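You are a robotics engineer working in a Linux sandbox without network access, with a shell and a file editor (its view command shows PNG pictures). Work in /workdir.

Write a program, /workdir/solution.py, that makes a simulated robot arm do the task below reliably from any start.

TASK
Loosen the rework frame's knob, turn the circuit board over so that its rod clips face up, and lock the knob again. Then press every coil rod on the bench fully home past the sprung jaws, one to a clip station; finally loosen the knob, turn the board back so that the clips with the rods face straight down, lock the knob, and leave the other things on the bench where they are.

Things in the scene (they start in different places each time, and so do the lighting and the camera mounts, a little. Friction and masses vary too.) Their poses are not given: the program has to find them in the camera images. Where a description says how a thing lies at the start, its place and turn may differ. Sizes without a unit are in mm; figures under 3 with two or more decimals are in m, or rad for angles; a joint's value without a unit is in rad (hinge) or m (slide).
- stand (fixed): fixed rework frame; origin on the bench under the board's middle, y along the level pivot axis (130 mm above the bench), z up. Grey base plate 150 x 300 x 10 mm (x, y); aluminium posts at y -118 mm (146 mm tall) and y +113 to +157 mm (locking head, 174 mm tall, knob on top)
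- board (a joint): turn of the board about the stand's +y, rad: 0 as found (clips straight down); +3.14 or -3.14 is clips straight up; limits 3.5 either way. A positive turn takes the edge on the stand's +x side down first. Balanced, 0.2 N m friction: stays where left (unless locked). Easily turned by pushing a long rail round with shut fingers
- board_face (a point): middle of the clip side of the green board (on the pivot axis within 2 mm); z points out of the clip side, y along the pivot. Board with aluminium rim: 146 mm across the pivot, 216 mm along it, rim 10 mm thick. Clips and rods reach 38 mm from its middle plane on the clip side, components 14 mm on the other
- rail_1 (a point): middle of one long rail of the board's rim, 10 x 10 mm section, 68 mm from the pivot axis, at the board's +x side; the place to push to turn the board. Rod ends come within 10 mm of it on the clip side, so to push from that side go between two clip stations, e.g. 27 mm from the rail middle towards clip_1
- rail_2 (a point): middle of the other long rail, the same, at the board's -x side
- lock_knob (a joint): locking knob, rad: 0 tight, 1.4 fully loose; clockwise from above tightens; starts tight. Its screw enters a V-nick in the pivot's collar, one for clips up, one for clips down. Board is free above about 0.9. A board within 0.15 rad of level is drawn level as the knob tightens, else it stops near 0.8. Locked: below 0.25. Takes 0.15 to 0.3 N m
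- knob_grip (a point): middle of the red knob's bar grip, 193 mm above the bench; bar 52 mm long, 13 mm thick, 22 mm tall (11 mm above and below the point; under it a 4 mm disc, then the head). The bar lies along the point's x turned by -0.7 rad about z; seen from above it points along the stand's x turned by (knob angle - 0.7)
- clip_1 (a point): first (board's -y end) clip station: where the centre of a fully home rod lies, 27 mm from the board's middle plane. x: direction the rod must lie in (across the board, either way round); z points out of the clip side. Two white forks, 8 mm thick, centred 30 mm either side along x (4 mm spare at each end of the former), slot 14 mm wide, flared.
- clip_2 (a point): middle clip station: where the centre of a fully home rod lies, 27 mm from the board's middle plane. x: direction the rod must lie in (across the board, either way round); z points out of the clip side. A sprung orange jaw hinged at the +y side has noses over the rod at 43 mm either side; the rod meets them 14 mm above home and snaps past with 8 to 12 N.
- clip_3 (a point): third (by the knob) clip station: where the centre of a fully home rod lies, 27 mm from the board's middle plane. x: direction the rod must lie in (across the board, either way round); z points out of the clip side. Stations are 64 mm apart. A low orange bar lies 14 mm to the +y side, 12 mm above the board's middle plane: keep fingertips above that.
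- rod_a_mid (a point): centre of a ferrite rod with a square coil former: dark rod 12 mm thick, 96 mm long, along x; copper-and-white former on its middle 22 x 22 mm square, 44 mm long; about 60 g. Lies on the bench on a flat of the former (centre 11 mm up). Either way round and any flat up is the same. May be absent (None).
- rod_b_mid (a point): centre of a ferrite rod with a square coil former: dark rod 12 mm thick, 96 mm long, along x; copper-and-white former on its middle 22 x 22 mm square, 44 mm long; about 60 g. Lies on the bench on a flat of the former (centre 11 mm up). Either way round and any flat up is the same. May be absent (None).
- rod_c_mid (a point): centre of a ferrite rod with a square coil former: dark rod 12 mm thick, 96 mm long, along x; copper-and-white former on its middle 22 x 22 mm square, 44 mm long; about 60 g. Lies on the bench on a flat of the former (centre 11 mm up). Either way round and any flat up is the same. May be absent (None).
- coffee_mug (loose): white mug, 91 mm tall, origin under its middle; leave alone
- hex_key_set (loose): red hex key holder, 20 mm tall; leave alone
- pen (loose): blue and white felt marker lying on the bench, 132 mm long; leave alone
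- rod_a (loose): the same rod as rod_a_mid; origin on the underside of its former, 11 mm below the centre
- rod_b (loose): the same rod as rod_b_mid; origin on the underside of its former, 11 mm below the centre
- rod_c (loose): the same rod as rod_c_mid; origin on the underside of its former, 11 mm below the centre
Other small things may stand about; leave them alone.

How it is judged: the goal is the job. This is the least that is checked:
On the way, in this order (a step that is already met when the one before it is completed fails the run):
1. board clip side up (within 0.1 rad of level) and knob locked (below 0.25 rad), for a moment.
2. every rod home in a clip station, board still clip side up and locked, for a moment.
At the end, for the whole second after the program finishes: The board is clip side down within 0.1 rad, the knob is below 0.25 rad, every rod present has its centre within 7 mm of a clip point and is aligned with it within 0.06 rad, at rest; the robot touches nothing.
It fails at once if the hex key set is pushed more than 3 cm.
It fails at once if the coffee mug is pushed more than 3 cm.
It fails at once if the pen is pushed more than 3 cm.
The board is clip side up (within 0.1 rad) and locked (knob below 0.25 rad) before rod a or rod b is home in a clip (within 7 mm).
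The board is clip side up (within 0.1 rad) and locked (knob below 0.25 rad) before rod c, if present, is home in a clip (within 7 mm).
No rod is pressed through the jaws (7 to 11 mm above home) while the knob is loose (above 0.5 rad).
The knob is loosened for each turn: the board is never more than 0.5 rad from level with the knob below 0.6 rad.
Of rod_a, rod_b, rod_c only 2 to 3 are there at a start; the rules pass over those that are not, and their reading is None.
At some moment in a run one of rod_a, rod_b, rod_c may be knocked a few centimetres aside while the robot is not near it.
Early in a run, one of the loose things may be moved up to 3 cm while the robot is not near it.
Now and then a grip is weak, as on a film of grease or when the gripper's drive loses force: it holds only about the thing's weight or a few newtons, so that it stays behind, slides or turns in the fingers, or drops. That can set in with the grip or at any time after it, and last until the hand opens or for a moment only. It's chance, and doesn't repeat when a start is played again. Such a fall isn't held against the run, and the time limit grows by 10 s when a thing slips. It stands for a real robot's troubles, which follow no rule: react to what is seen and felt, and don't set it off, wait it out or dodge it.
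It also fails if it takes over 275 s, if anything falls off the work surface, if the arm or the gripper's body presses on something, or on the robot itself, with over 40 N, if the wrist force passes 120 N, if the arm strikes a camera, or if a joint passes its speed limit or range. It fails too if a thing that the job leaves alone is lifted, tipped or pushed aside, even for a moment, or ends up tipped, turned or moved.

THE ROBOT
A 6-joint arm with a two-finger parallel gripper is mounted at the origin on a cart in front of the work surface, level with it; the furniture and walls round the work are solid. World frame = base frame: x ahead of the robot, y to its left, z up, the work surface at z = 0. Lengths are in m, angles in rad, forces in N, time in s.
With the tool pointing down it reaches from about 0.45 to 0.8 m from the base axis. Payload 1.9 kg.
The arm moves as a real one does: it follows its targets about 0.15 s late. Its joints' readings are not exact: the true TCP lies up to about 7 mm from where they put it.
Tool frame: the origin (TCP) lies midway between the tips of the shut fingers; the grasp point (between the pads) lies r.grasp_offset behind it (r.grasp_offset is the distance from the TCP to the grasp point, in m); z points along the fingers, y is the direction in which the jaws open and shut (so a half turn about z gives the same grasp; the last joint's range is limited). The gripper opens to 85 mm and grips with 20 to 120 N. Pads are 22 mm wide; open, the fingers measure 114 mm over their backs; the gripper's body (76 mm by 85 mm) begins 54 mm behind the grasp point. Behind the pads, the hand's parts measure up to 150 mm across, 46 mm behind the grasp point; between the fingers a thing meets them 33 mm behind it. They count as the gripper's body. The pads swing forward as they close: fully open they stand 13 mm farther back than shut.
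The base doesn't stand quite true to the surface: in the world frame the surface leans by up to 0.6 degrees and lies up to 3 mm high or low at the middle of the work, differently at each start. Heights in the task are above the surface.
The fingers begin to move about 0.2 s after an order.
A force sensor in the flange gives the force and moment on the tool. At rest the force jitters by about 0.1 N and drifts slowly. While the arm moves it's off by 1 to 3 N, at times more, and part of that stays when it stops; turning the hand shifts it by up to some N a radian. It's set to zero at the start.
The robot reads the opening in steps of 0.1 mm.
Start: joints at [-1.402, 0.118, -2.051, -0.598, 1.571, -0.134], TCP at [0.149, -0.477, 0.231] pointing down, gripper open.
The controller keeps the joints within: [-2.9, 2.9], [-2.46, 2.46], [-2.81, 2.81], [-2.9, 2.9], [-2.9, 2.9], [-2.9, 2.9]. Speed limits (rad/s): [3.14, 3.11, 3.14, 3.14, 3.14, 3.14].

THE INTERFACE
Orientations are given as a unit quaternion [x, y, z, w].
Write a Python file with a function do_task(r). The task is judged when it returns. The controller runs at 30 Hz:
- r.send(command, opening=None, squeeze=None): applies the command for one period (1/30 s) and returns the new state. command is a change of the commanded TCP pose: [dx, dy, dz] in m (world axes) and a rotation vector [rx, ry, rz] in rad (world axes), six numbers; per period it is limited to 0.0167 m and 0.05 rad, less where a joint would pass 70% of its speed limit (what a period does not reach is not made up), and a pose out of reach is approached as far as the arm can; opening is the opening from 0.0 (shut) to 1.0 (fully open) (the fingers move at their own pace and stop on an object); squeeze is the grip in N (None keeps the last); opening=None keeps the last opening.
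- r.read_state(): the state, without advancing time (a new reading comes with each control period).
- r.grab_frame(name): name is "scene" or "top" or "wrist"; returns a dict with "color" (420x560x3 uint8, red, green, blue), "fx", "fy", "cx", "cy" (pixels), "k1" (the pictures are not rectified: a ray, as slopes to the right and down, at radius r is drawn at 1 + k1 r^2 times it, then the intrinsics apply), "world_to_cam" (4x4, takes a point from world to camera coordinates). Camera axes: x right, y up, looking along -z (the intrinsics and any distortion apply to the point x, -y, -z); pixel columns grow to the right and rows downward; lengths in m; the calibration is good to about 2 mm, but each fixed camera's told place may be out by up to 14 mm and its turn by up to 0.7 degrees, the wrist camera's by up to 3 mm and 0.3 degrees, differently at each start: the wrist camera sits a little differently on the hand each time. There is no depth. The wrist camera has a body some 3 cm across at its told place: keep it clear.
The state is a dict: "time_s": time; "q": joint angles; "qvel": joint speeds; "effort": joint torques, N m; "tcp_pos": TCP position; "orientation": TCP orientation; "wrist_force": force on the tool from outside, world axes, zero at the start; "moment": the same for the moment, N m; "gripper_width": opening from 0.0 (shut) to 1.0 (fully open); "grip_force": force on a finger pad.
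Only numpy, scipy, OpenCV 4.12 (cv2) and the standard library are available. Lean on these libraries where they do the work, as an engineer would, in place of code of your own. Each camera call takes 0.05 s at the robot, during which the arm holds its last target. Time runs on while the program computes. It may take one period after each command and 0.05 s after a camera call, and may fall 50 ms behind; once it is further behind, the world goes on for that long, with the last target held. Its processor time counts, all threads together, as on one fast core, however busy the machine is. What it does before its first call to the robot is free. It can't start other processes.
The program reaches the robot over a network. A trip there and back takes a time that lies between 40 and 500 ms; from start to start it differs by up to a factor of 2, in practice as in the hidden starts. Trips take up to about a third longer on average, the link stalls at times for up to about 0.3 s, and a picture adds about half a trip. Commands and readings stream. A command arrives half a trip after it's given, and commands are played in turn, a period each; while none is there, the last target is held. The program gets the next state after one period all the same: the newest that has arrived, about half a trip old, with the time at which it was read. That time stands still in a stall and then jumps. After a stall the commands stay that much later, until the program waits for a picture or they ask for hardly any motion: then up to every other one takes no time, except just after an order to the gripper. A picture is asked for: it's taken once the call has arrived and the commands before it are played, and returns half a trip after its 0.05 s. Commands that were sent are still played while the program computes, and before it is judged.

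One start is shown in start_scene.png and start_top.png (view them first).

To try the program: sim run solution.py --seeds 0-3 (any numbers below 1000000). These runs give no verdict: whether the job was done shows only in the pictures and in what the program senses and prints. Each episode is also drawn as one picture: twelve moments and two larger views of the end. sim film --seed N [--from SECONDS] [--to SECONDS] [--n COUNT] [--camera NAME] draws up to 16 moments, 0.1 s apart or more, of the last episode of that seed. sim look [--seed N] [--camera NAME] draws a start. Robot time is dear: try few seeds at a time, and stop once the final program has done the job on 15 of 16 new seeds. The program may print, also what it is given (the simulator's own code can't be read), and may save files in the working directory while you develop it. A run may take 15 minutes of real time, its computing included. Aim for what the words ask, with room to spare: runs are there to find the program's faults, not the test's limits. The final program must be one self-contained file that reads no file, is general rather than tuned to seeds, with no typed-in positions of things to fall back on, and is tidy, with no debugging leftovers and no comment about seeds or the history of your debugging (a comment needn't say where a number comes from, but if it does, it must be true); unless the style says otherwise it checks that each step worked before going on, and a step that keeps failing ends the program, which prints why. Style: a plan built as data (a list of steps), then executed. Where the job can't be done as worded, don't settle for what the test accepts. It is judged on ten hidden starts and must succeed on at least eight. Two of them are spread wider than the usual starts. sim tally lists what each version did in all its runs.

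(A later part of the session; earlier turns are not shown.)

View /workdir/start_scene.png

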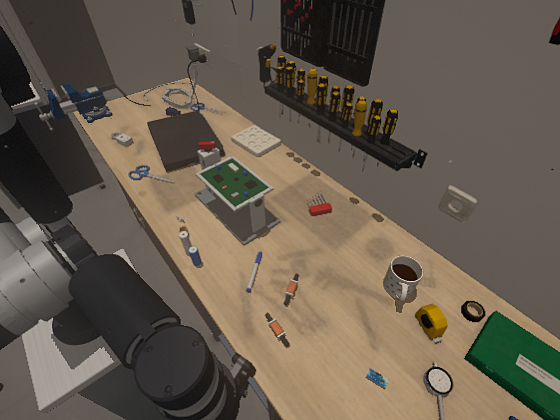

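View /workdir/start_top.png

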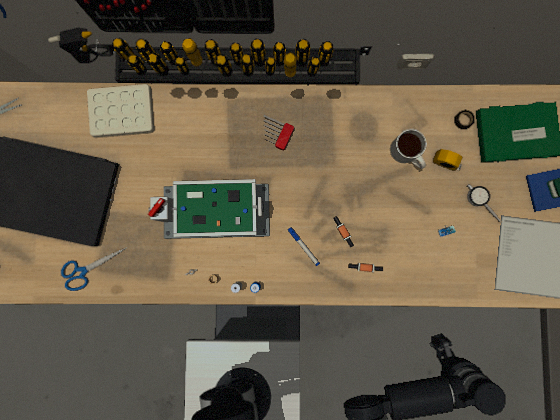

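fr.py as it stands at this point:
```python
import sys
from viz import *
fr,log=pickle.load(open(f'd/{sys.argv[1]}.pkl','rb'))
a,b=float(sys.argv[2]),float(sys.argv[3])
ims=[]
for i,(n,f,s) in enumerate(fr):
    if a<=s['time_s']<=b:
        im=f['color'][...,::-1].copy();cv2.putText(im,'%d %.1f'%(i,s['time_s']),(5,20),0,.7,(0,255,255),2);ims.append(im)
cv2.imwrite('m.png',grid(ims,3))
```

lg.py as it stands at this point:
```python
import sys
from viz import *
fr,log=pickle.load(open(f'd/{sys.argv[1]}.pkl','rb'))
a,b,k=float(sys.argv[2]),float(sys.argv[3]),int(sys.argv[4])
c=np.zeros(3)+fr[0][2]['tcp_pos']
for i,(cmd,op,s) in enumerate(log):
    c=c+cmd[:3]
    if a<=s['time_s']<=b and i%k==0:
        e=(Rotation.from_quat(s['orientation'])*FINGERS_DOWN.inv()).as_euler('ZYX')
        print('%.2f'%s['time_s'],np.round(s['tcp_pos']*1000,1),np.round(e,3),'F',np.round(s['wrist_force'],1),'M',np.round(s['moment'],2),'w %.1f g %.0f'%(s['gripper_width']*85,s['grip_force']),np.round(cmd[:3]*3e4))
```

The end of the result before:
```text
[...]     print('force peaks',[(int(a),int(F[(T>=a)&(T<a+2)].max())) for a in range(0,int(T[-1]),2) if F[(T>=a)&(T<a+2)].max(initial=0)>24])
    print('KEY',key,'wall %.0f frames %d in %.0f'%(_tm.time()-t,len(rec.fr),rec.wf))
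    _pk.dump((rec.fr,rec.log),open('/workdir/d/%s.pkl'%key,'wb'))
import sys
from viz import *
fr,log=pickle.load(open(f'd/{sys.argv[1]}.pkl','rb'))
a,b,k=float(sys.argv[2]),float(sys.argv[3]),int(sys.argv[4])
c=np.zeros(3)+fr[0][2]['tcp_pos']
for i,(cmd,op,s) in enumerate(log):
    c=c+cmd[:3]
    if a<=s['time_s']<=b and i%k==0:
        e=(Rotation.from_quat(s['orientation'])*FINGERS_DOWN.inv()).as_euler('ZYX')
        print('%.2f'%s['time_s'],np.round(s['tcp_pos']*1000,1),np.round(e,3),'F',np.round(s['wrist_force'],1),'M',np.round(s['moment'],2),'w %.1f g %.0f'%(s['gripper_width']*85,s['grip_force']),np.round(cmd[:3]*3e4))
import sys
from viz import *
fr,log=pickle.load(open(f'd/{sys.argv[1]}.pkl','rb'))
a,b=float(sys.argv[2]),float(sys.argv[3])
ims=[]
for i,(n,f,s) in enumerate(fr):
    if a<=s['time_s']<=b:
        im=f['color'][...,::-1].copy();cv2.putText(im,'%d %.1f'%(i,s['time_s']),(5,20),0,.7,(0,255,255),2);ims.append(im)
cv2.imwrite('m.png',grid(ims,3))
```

```bash
cd /workdir && cat viz.py; python3 fr.py 0.4026_282.5 7 31; cp m.png m1.png; python3 fr.py 0.4026_282.5 44 56; ls d | head -50
```

View /workdir/m1.png

View /workdir/m.png

```text
from solution import *
import pickle,time
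np.set_printoptions(precision=4, suppress=True, linewidth=170)
def overlay(p,pose,outline,half=45,k=6):
    P=np.vstack([e.points for e in outline(to_local(pose,p.eye))]);u=p.project(to_world(pose,P));c=np.round(p.project(pose[:3])).astype(int)
    im=cv2.copyMakeBorder(p.rgb[...,::-1].astype(np.uint8),200,200,200,200,0)[c[1]+200-half:c[1]+200+half,c[0]+200-half:c[0]+200+half]
    im=cv2.resize(im,None,fx=k,fy=k,interpolation=cv2.INTER_CUBIC)
    for q in u: cv2.circle(im,tuple(np.round((q-c+half+.5)*k-.5).astype(int)),2,(255,255,0),-1)
    return im
def grid(ims,n):
    ims=ims+[ims[0]*0]*(-len(ims)%n);return np.vstack([np.hstack(ims[i:i+n]) for i in range(0,len(ims),n)])
0.4026_282.5.pkl
0.4141_282.5.pkl
0.4143_282.5.pkl
0.4153_282.5.pkl
0.4236_282.5.pkl
0.4271_282.5.pkl
0.4333_282.5.pkl
0.4357_282.5.pkl
0.4545_282.5.pkl
0.4548_282.5.pkl
0.4554_282.5.pkl
p1.pkl
```

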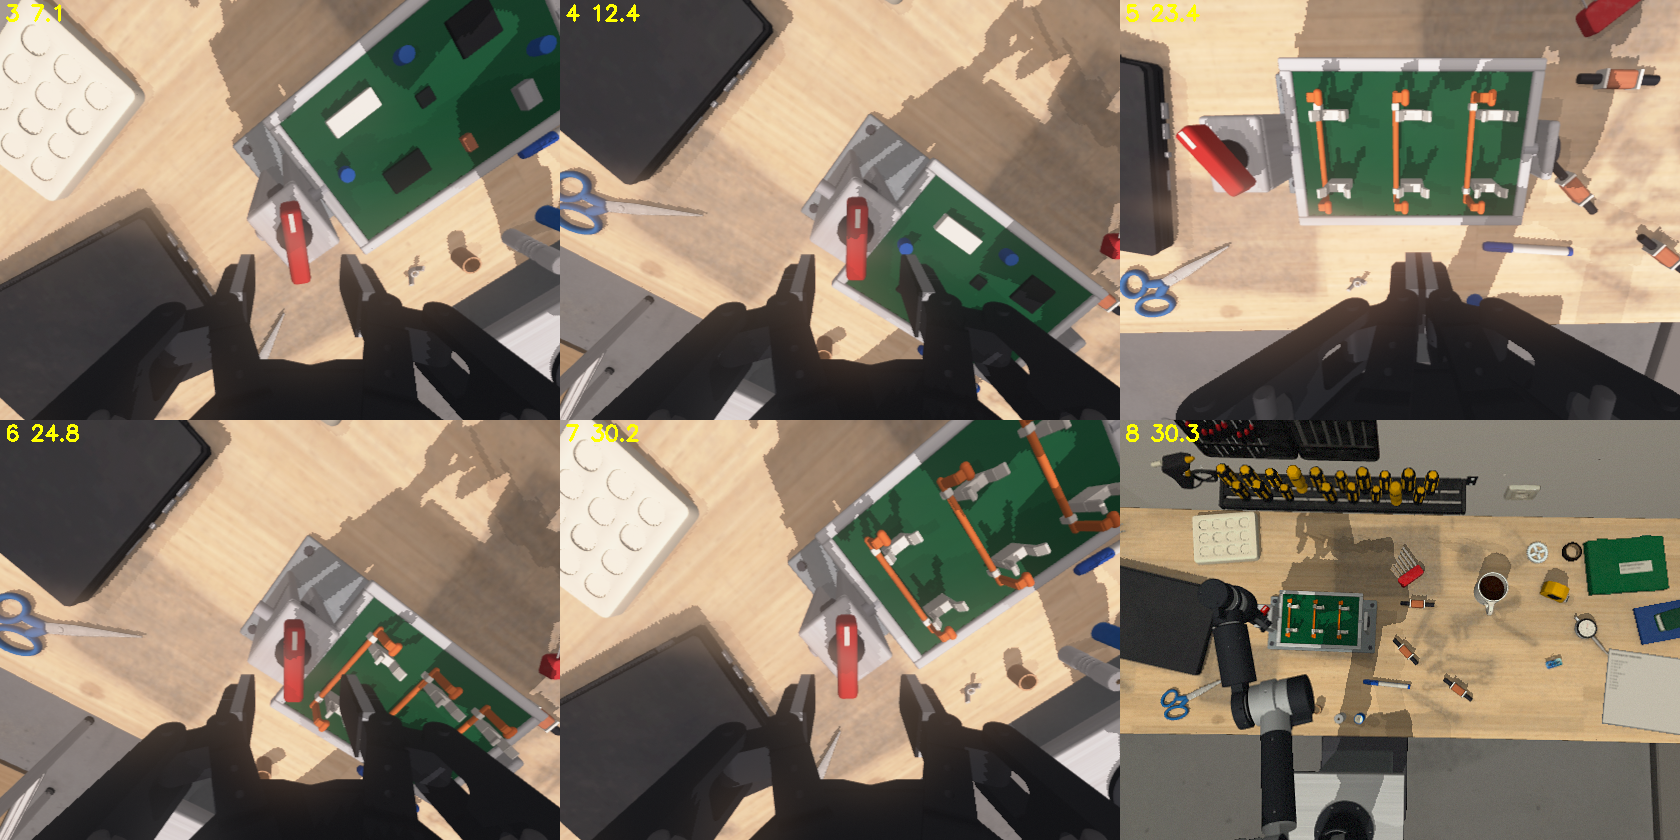

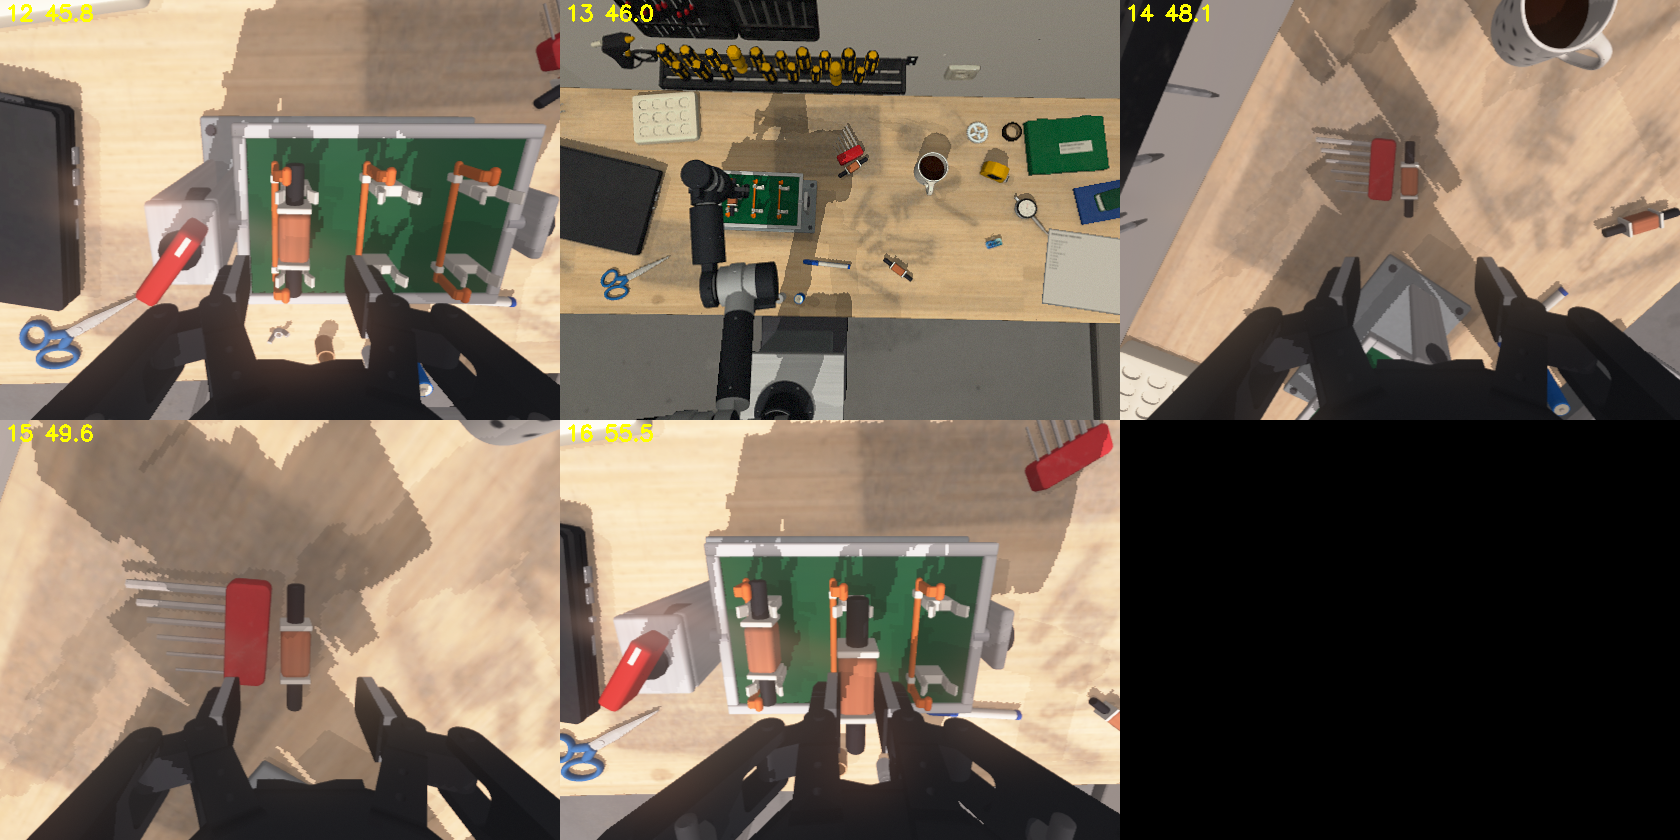

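```bash
cd /workdir && cat > kn.py <<'E'
from viz import *
import glob
ims=[]
for fn in sorted(glob.glob('d/0*.pkl')):
    fr,log=pickle.load(open(fn,'rb'))
    def hp(s):
        e=(Rotation.from_quat(s['orientation'])*FINGERS_DOWN.inv()).as_euler('ZYX');return make_pose(s['tcp_pos'],*e)
    try:
        stand=find_stand(Picture(fr[0][1]));rows=[];pl=[]
        for n,f,s in fr[1:3]:
            p=Picture(f);b=fit_outline(p,stand,board_outline,[.025,.025,.025,.1,.05,.02],(30,12,5,3)).pose
            ha=rotation(hp(s)).as_matrix()[:,:2];rows.append(np.c_[np.eye(2),-ha[:2]]);pl.append(b[:2]);stand=make_pose(b[:3],b[3])
        so=np.linalg.solve(np.vstack(rows),np.concatenate(pl));stand[:2]=so[:2];sh=p.axes.T@ha@so[2:]
    except Exception as e: print(fn,e);continue
    c=to_world(stand,KNOB_CENTRE);print(fn,stand[:4],so[2:])
    for n,f,s in fr:
        if n=='wrist' and np.linalg.norm(s['tcp_pos'][:2]-c[:2])<.015:
            p=Picture(f,sh)
            rgb,points=p.plan_view(c+[0,0,.004],(.045,.045),.001)
            pa=blobs(is_red(rgb),points,300)
            if not pa: continue
            m,L,W,d=bounding_bar(max(pa,key=len))
            fit=fit_outline(p,make_pose([*m,c[2]],d),knob_outline,[.01,.01,0,.3,0,0],(10,5,3))
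            fit2=fit_outline(p,make_pose(c,d),knob_outline,[.003,.003,0,.3,0,0],(8,5,3))
            print('  %.1f'%s['time_s'],'L %.0f W %.0f'%(L*1e3,W*1e3),np.round((m-c[:2])*1e3,1),np.round((fit.pose[:2]-c[:2])*1e3,1),'%.2f %.3f'%(fit.support,wrap(fit.pose[3]-stand[3],np.pi)+.7),'|',np.round((fit2.pose[:2]-c[:2])*1e3,1),'%.2f %.3f'%(fit2.support,wrap(fit2.pose[3]-stand[3],np.pi)+.7))
            if '4026' in fn: ims.append(overlay(p,fit.pose,knob_outline,60,4))
cv2.imwrite('m.png',grid(ims,4))
E
python3 kn.py; python3 lg.py 0.4026_282.5 8.5 11.5 6
```

View /workdir/m.png

```text
d/0.4026_282.5.pkl [ 0.5596  0.0615  0.1354 -0.0341] [0.0001 0.0006]
  7.1 L 52 W 12 [-4.5  1.6] [-2.3  0.4] 1.00 0.198 | [-2.3  0.3] 1.00 0.198
  12.4 L 52 W 12 [-3.6 -1.6] [-1.8 -0.3] 0.98 1.319 | [-1.8 -0.3] 0.98 1.319
  24.8 L 34 W 12 [-11.7  -6.7] [-6.8 -3.5] 0.85 1.319 | [-1.9 -0.2] 1.00 1.319
  30.2 L 52 W 12 [-4.2  1.7] [-2.6  0.4] 0.98 0.060 | [-2.6  0.4] 0.98 0.060
d/0.4141_282.5.pkl [ 0.6025  0.1661  0.1356 -0.206 ] [-0.0003  0.0002]
  7.0 L 57 W 14 [-1.9  0.6] [-2.   0.9] 1.00 0.070 | [-2.   0.9] 1.00 0.070
  12.1 L 57 W 14 [-1.6  0.8] [-1.7  0.9] 1.00 1.324 | [-1.7  0.9] 1.00 1.324
  25.1 L 57 W 14 [-1.5  0.9] [-1.9  0.9] 1.00 1.316 | [-1.9  0.9] 1.00 1.316
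  30.4 L 57 W 14 [-1.9  0.7] [-2.1  0.9] 1.00 0.034 | [-2.1  0.9] 1.00 0.034
d/0.4143_282.5.pkl [ 0.4956  0.0479  0.1285 -0.2949] [0.0033 0.0021]
  6.6 L 58 W 14 [-0.9  1.4] [-1.1  1.5] 0.92 0.036 | [-1.1  1.5] 0.92 0.036
  11.7 L 57 W 14 [-1.1  1.8] [-1.5  1.8] 0.95 1.333 | [-1.5  1.8] 0.95 1.333
  24.8 L 58 W 14 [-1.1  1.8] [-1.5  1.9] 0.98 1.331 | [-1.5  1.9] 0.98 1.331
  29.9 L 57 W 14 [-0.9  1.4] [-1.2  1.6] 0.90 0.041 | [-1.2  1.6] 0.90 0.041
  74.8 L 58 W 14 [-1.   1.3] [-1.2  1.6] 0.92 0.039 | [-1.2  1.6] 0.92 0.039
  80.0 L 58 W 14 [-1.2  1.7] [-1.5  1.8] 0.93 1.330 | [-1.5  1.8] 0.93 1.330
  93.5 L 57 W 14 [-1.1  1.8] [-1.5  1.8] 0.97 1.329 | [-1.5  1.8] 0.97 1.329
  98.6 L 58 W 14 [-0.9  1.4] [-1.1  1.5] 0.92 0.041 | [-1.1  1.5] 0.92 0.041
d/0.4153_282.5.pkl [0.5301 0.1324 0.1331 0.2027] [0.0017 0.0013]
  6.8 L 56 W 12 [-1.1  0.5] [-1.5  0.6] 1.00 0.131 | [-1.5  0.6] 1.00 0.131
  12.0 L 56 W 13 [-1.6  1.1] [-1.6  1. ] 1.00 1.325 | [-1.6  1. ] 1.00 1.325
  25.1 L 57 W 13 [-1.3  1.2] [-1.7  1.1] 1.00 1.319 | [-1.7  1.1] 1.00 1.323
  30.7 L 56 W 12 [-1.3  0.4] [-1.5  0.5] 1.00 0.042 | [-1.5  0.5] 1.00 0.042
  99.1 L 56 W 12 [-1.3  0.4] [-1.5  0.6] 1.00 0.040 | [-1.5  0.6] 1.00 0.040
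  104.4 L 56 W 13 [-1.6  1.1] [-1.7  1. ] 1.00 1.322 | [-1.7  1. ] 1.00 1.322
  119.3 L 56 W 13 [-1.2  1.2] [-1.7  1. ] 1.00 1.315 | [-1.7  1. ] 1.00 1.315
  124.6 L 56 W 12 [-1.5  0.5] [-1.5  0.6] 1.00 0.041 | [-1.5  0.6] 1.00 0.041
d/0.4236_282.5.pkl [ 0.5946  0.0664  0.133  -0.1431] [-0.0014  0.0015]
  6.9 L 57 W 14 [-1.8  0.7] [-2.1  0.8] 0.93 0.021 | [-2.1  0.8] 0.93 0.021
  12.3 L 57 W 14 [-2.1  0.2] [-2.1  0. ] 1.00 1.323 | [-2.1  0. ] 1.00 1.323
  24.7 L 57 W 14 [-2.1  0.2] [-2.2  0.1] 1.00 1.322 | [-2.2  0.1] 1.00 1.322
  30.1 L 57 W 13 [-2.   0.5] [-2.1  0.8] 0.97 0.039 | [-2.1  0.8] 0.97 0.039
d/0.4271_282.5.pkl [0.4743 0.1401 0.1333 0.1587] [0.0015 0.    ]
  7.0 L 58 W 14 [-0.8  0.9] [-1.4  1. ] 1.00 0.176 | [-1.4  0.9] 1.00 0.176
  12.4 L 57 W 13 [-1.5  1. ] [-1.7  0.7] 0.98 1.326 | [-1.7  0.7] 0.98 1.326
  25.6 L 57 W 13 [-1.5  1. ] [-1.7  0.8] 1.00 1.318 | [-1.7  0.8] 1.00 1.318
  30.9 L 58 W 14 [-1.2  0.7] [-1.3  0.9] 1.00 0.033 | [-1.3  0.9] 1.00 0.033
  77.4 L 58 W 14 [-1.2  0.7] [-1.4  0.9] 1.00 0.034 | [-1.4  0.9] 1.00 0.034
  82.7 L 57 W 13 [-1.5  1. ] [-1.7  0.7] 1.00 1.324 | [-1.7  0.7] 1.00 1.324
  96.2 L 57 W 13 [-1.5  1. ] [-1.7  0.8] 1.00 1.317 | [-1.7  0.8] 1.00 1.317
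  101.4 L 58 W 14 [-1.2  0.7] [-1.4  0.9] 1.00 0.036 | [-1.4  0.9] 1.00 0.036
d/0.4333_282.5.pkl [ 0.5773  0.0895  0.134  -0.2593] [0.0028 0.0015]
  7.0 L 58 W 14 [-2.   0.8] [-2.   1.1] 1.00 0.121 | [-2.   1.1] 1.00 0.121
  12.3 L 58 W 14 [-2.   0.4] [-2.4  0.3] 0.98 1.329 | [-2.4  0.3] 0.98 1.329
  25.7 L 58 W 14 [-2.   0.3] [-2.5  0.3] 0.97 1.327 | [-2.5  0.3] 0.97 1.327
  31.2 L 58 W 14 [-2.   0.8] [-2.  1.] 0.98 0.037 | [-2.  1.] 0.98 0.037
d/0.4357_282.5.pkl [0.6206 0.0582 0.1338 0.0372] [0.0005 0.0005]
  6.6 L 58 W 14 [-1.8  0.2] [-2.1  0.4] 1.00 0.021 | [-2.1  0.4] 1.00 0.021
  11.8 L 57 W 14 [-1.7  0.5] [-1.9  0.4] 1.00 1.317 | [-1.9  0.4] 1.00 1.317
  24.1 L 58 W 14 [-1.6  0.5] [-1.9  0.4] 1.00 1.315 | [-1.9  0.4] 1.00 1.315
  29.2 L 57 W 14 [-1.7  0.2] [-2.   0.4] 1.00 0.036 | [-2.   0.4] 1.00 0.036
d/0.4545_282.5.pkl [0.6371 0.0671 0.1333 0.2585] [ 0.0019 -0.0015]
  6.9 L 58 W 13 [-0.3  0.3] [-0.5  0.5] 1.00 0.061 | [-0.5  0.5] 1.00 0.061
  12.2 L 57 W 13 [-0.3  0.5] [-0.4  0.5] 1.00 1.322 | [-0.4  0.5] 1.00 1.322
  38.7 L 57 W 13 [-0.3  0.5] [-0.4  0.6] 1.00 1.322 | [-0.4  0.6] 1.00 1.322
  44.4 L 58 W 13 [-0.3  0.3] [-0.4  0.5] 1.00 0.036 | [-0.4  0.5] 1.00 0.036
  89.8 L 57 W 13 [-0.3  0.2] [-0.4  0.4] 1.00 0.035 | [-0.4  0.4] 1.00 0.035
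  95.1 L 57 W 13 [-0.3  0.7] [-0.4  0.6] 0.98 1.319 | [-0.4  0.6] 0.98 1.319
  108.0 L 57 W 13 [-0.3  0.6] [-0.4  0.6] 0.98 1.318 | [-0.4  0.6] 0.98 1.318
  113.3 L 57 W 13 [-0.2  0.3] [-0.4  0.5] 1.00 0.033 | [-0.4  0.5] 1.00 0.033
d/0.4548_282.5.pkl [ 0.5109  0.0398  0.1337 -0.261 ] [0.0004 0.0006]
  6.6 L 57 W 13 [-0.3  0.7] [-0.3  0.7] 0.93 0.129 | [-0.3  0.7] 0.93 0.129
  11.5 L 57 W 13 [-0.   1.1] [-0.1  1.1] 0.98 1.332 | [-0.1  1.1] 0.98 1.332
  24.4 L 57 W 13 [0. 1.] [-0.   1.1] 0.97 1.332 | [-0.1  1.1] 0.97 1.332
  29.6 L 57 W 13 [-0.5  0.5] [-0.4  0.6] 0.85 0.048 | [-0.4  0.6] 0.85 0.048
  58.7 L 57 W 13 [-0.4  0.4] [-0.4  0.7] 0.92 0.049 | [-0.4  0.7] 0.92 0.049
  63.8 L 57 W 13 [-0.1  1. ] [-0.   1.2] 0.98 1.327 | [-0.   1.2] 0.98 1.327
  77.3 L 57 W 13 [0.  0.9] [-0.1  1.1] 0.93 1.328 | [-0.1  1.1] 0.93 1.328
  82.3 L 57 W 13 [-0.5  0.5] [-0.4  0.6] 0.87 0.049 | [-0.4  0.6] 0.87 0.049
d/0.4554_282.5.pkl [ 0.5547  0.078   0.1353 -0.1559] [0.0002 0.0026]
  6.7 L 57 W 14 [-0.9  0.7] [-1.   1.1] 1.00 0.016 | [-1.   1.1] 1.00 0.016
  12.2 L 57 W 13 [-1.   0.5] [-1.5  0.5] 1.00 1.318 | [-1.5  0.5] 1.00 1.318
  25.7 L 57 W 13 [-1.1  0.7] [-1.5  0.6] 1.00 1.318 | [-1.5  0.6] 1.00 1.318
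  30.9 L 57 W 13 [-0.8  0.9] [-1.1  1. ] 1.00 0.036 | [-1.  1.] 1.00 0.036
  75.7 L 57 W 13 [-1.   0.5] [-1.  1.] 1.00 0.037 | [-1.  1.] 1.00 0.037
  80.9 L 57 W 13 [-1.1  0.7] [-1.5  0.6] 1.00 1.320 | [-1.5  0.6] 1.00 1.320
  94.1 L 57 W 13 [-1.1  0.7] [-1.5  0.6] 1.00 1.317 | [-1.5  0.6] 1.00 1.317
  99.3 L 57 W 13 [-0.9  1.1] [-1.  1.] 1.00 0.036 | [-1.  1.] 1.00 0.036
8.67 [562.2 197.  193.8] [-0.536 -0.001  0.001] F [-7.7 -2.2  7. ] M [-0.23  1.08 -0.07] w 12.3 g 26 [0. 0. 0.]
8.87 [562.2 197.  193.8] [-0.536 -0.001  0.001] F [-7.8 -2.5  7.4] M [-0.21  1.08 -0.07] w 12.3 g 26 [-0. -0.  0.]
9.07 [562.2 197.  193.8] [-0.536 -0.001  0.001] F [-7.8 -2.6  7. ] M [-0.21  1.09 -0.08] w 12.3 g 26 [0. 0. 0.]
9.28 [562.2 197.  193.8] [-0.532 -0.001  0.001] F [-10.6  -3.1   9.6] M [-0.37  1.69 -0.09] w 11.9 g 46 [-1. -0.  1.]
9.47 [562.2 197.  193.8] [-0.447 -0.001  0.001] F [-9.8 -4.  11.3] M [-0.5   1.61 -0.09] w 11.9 g 46 [-1. -0.  1.]
9.68 [562.2 197.  193.8] [-0.255 -0.001  0.   ] F [-11.7  -5.7  11.2] M [-0.7   1.88 -0.1 ] w 11.9 g 47 [-1. -0.  1.]
9.87 [562.2 196.9 193.8] [-0.049 -0.001 -0.   ] F [-11.4  -6.5  12.8] M [-0.83  1.8  -0.09] w 11.9 g 47 [-1. -0.  1.]
10.07 [562.2 196.8 193.8] [ 0.177 -0.001 -0.001] F [-10.8  -7.2  13.4] M [-1.04  1.73 -0.1 ] w 11.9 g 47 [-1. -1.  1.]
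10.27 [562.3 196.8 193.8] [ 0.384 -0.001 -0.001] F [-10.7  -7.5  13.3] M [-1.02  1.5  -0.09] w 11.9 g 47 [-1. -1.  1.]
10.34 [562.2 196.7 193.8] [ 0.457 -0.001 -0.001] F [-8.3 -7.8 11.2] M [-0.92  0.93 -0.1 ] w 11.9 g 46 [0. 0. 0.]
10.68 [562.2 196.7 193.8] [ 0.581 -0.001 -0.002] F [-2.3 -6.7  7.4] M [-0.66 -0.16 -0.1 ] w 11.9 g 46 [0. 0. 0.]
10.88 [562.2 196.7 193.9] [ 0.585 -0.001 -0.002] F [-1.8 -6.5  6.8] M [-0.67 -0.21 -0.1 ] w 11.9 g 46 [0. 0. 0.]
11.07 [562.2 196.7 193.8] [ 0.586 -0.001 -0.002] F [-2.1 -6.5  6.7] M [-0.65 -0.21 -0.09] w 11.9 g 46 [0. 0. 0.]
11.28 [561.3 196.5 192.8] [ 0.586  0.002 -0.001] F [-2.1 -4.1  0.2] M [-0.07  0.03  0.03] w 35.0 g 0 [0. 0. 0.]
11.47 [561.4 196.6 194.3] [ 0.586 -0.001 -0.001] F [-2.3 -4.   0.2] M [-0.05  0.02  0.03] w 44.9 g 0 [  0.   0. 114.]
```

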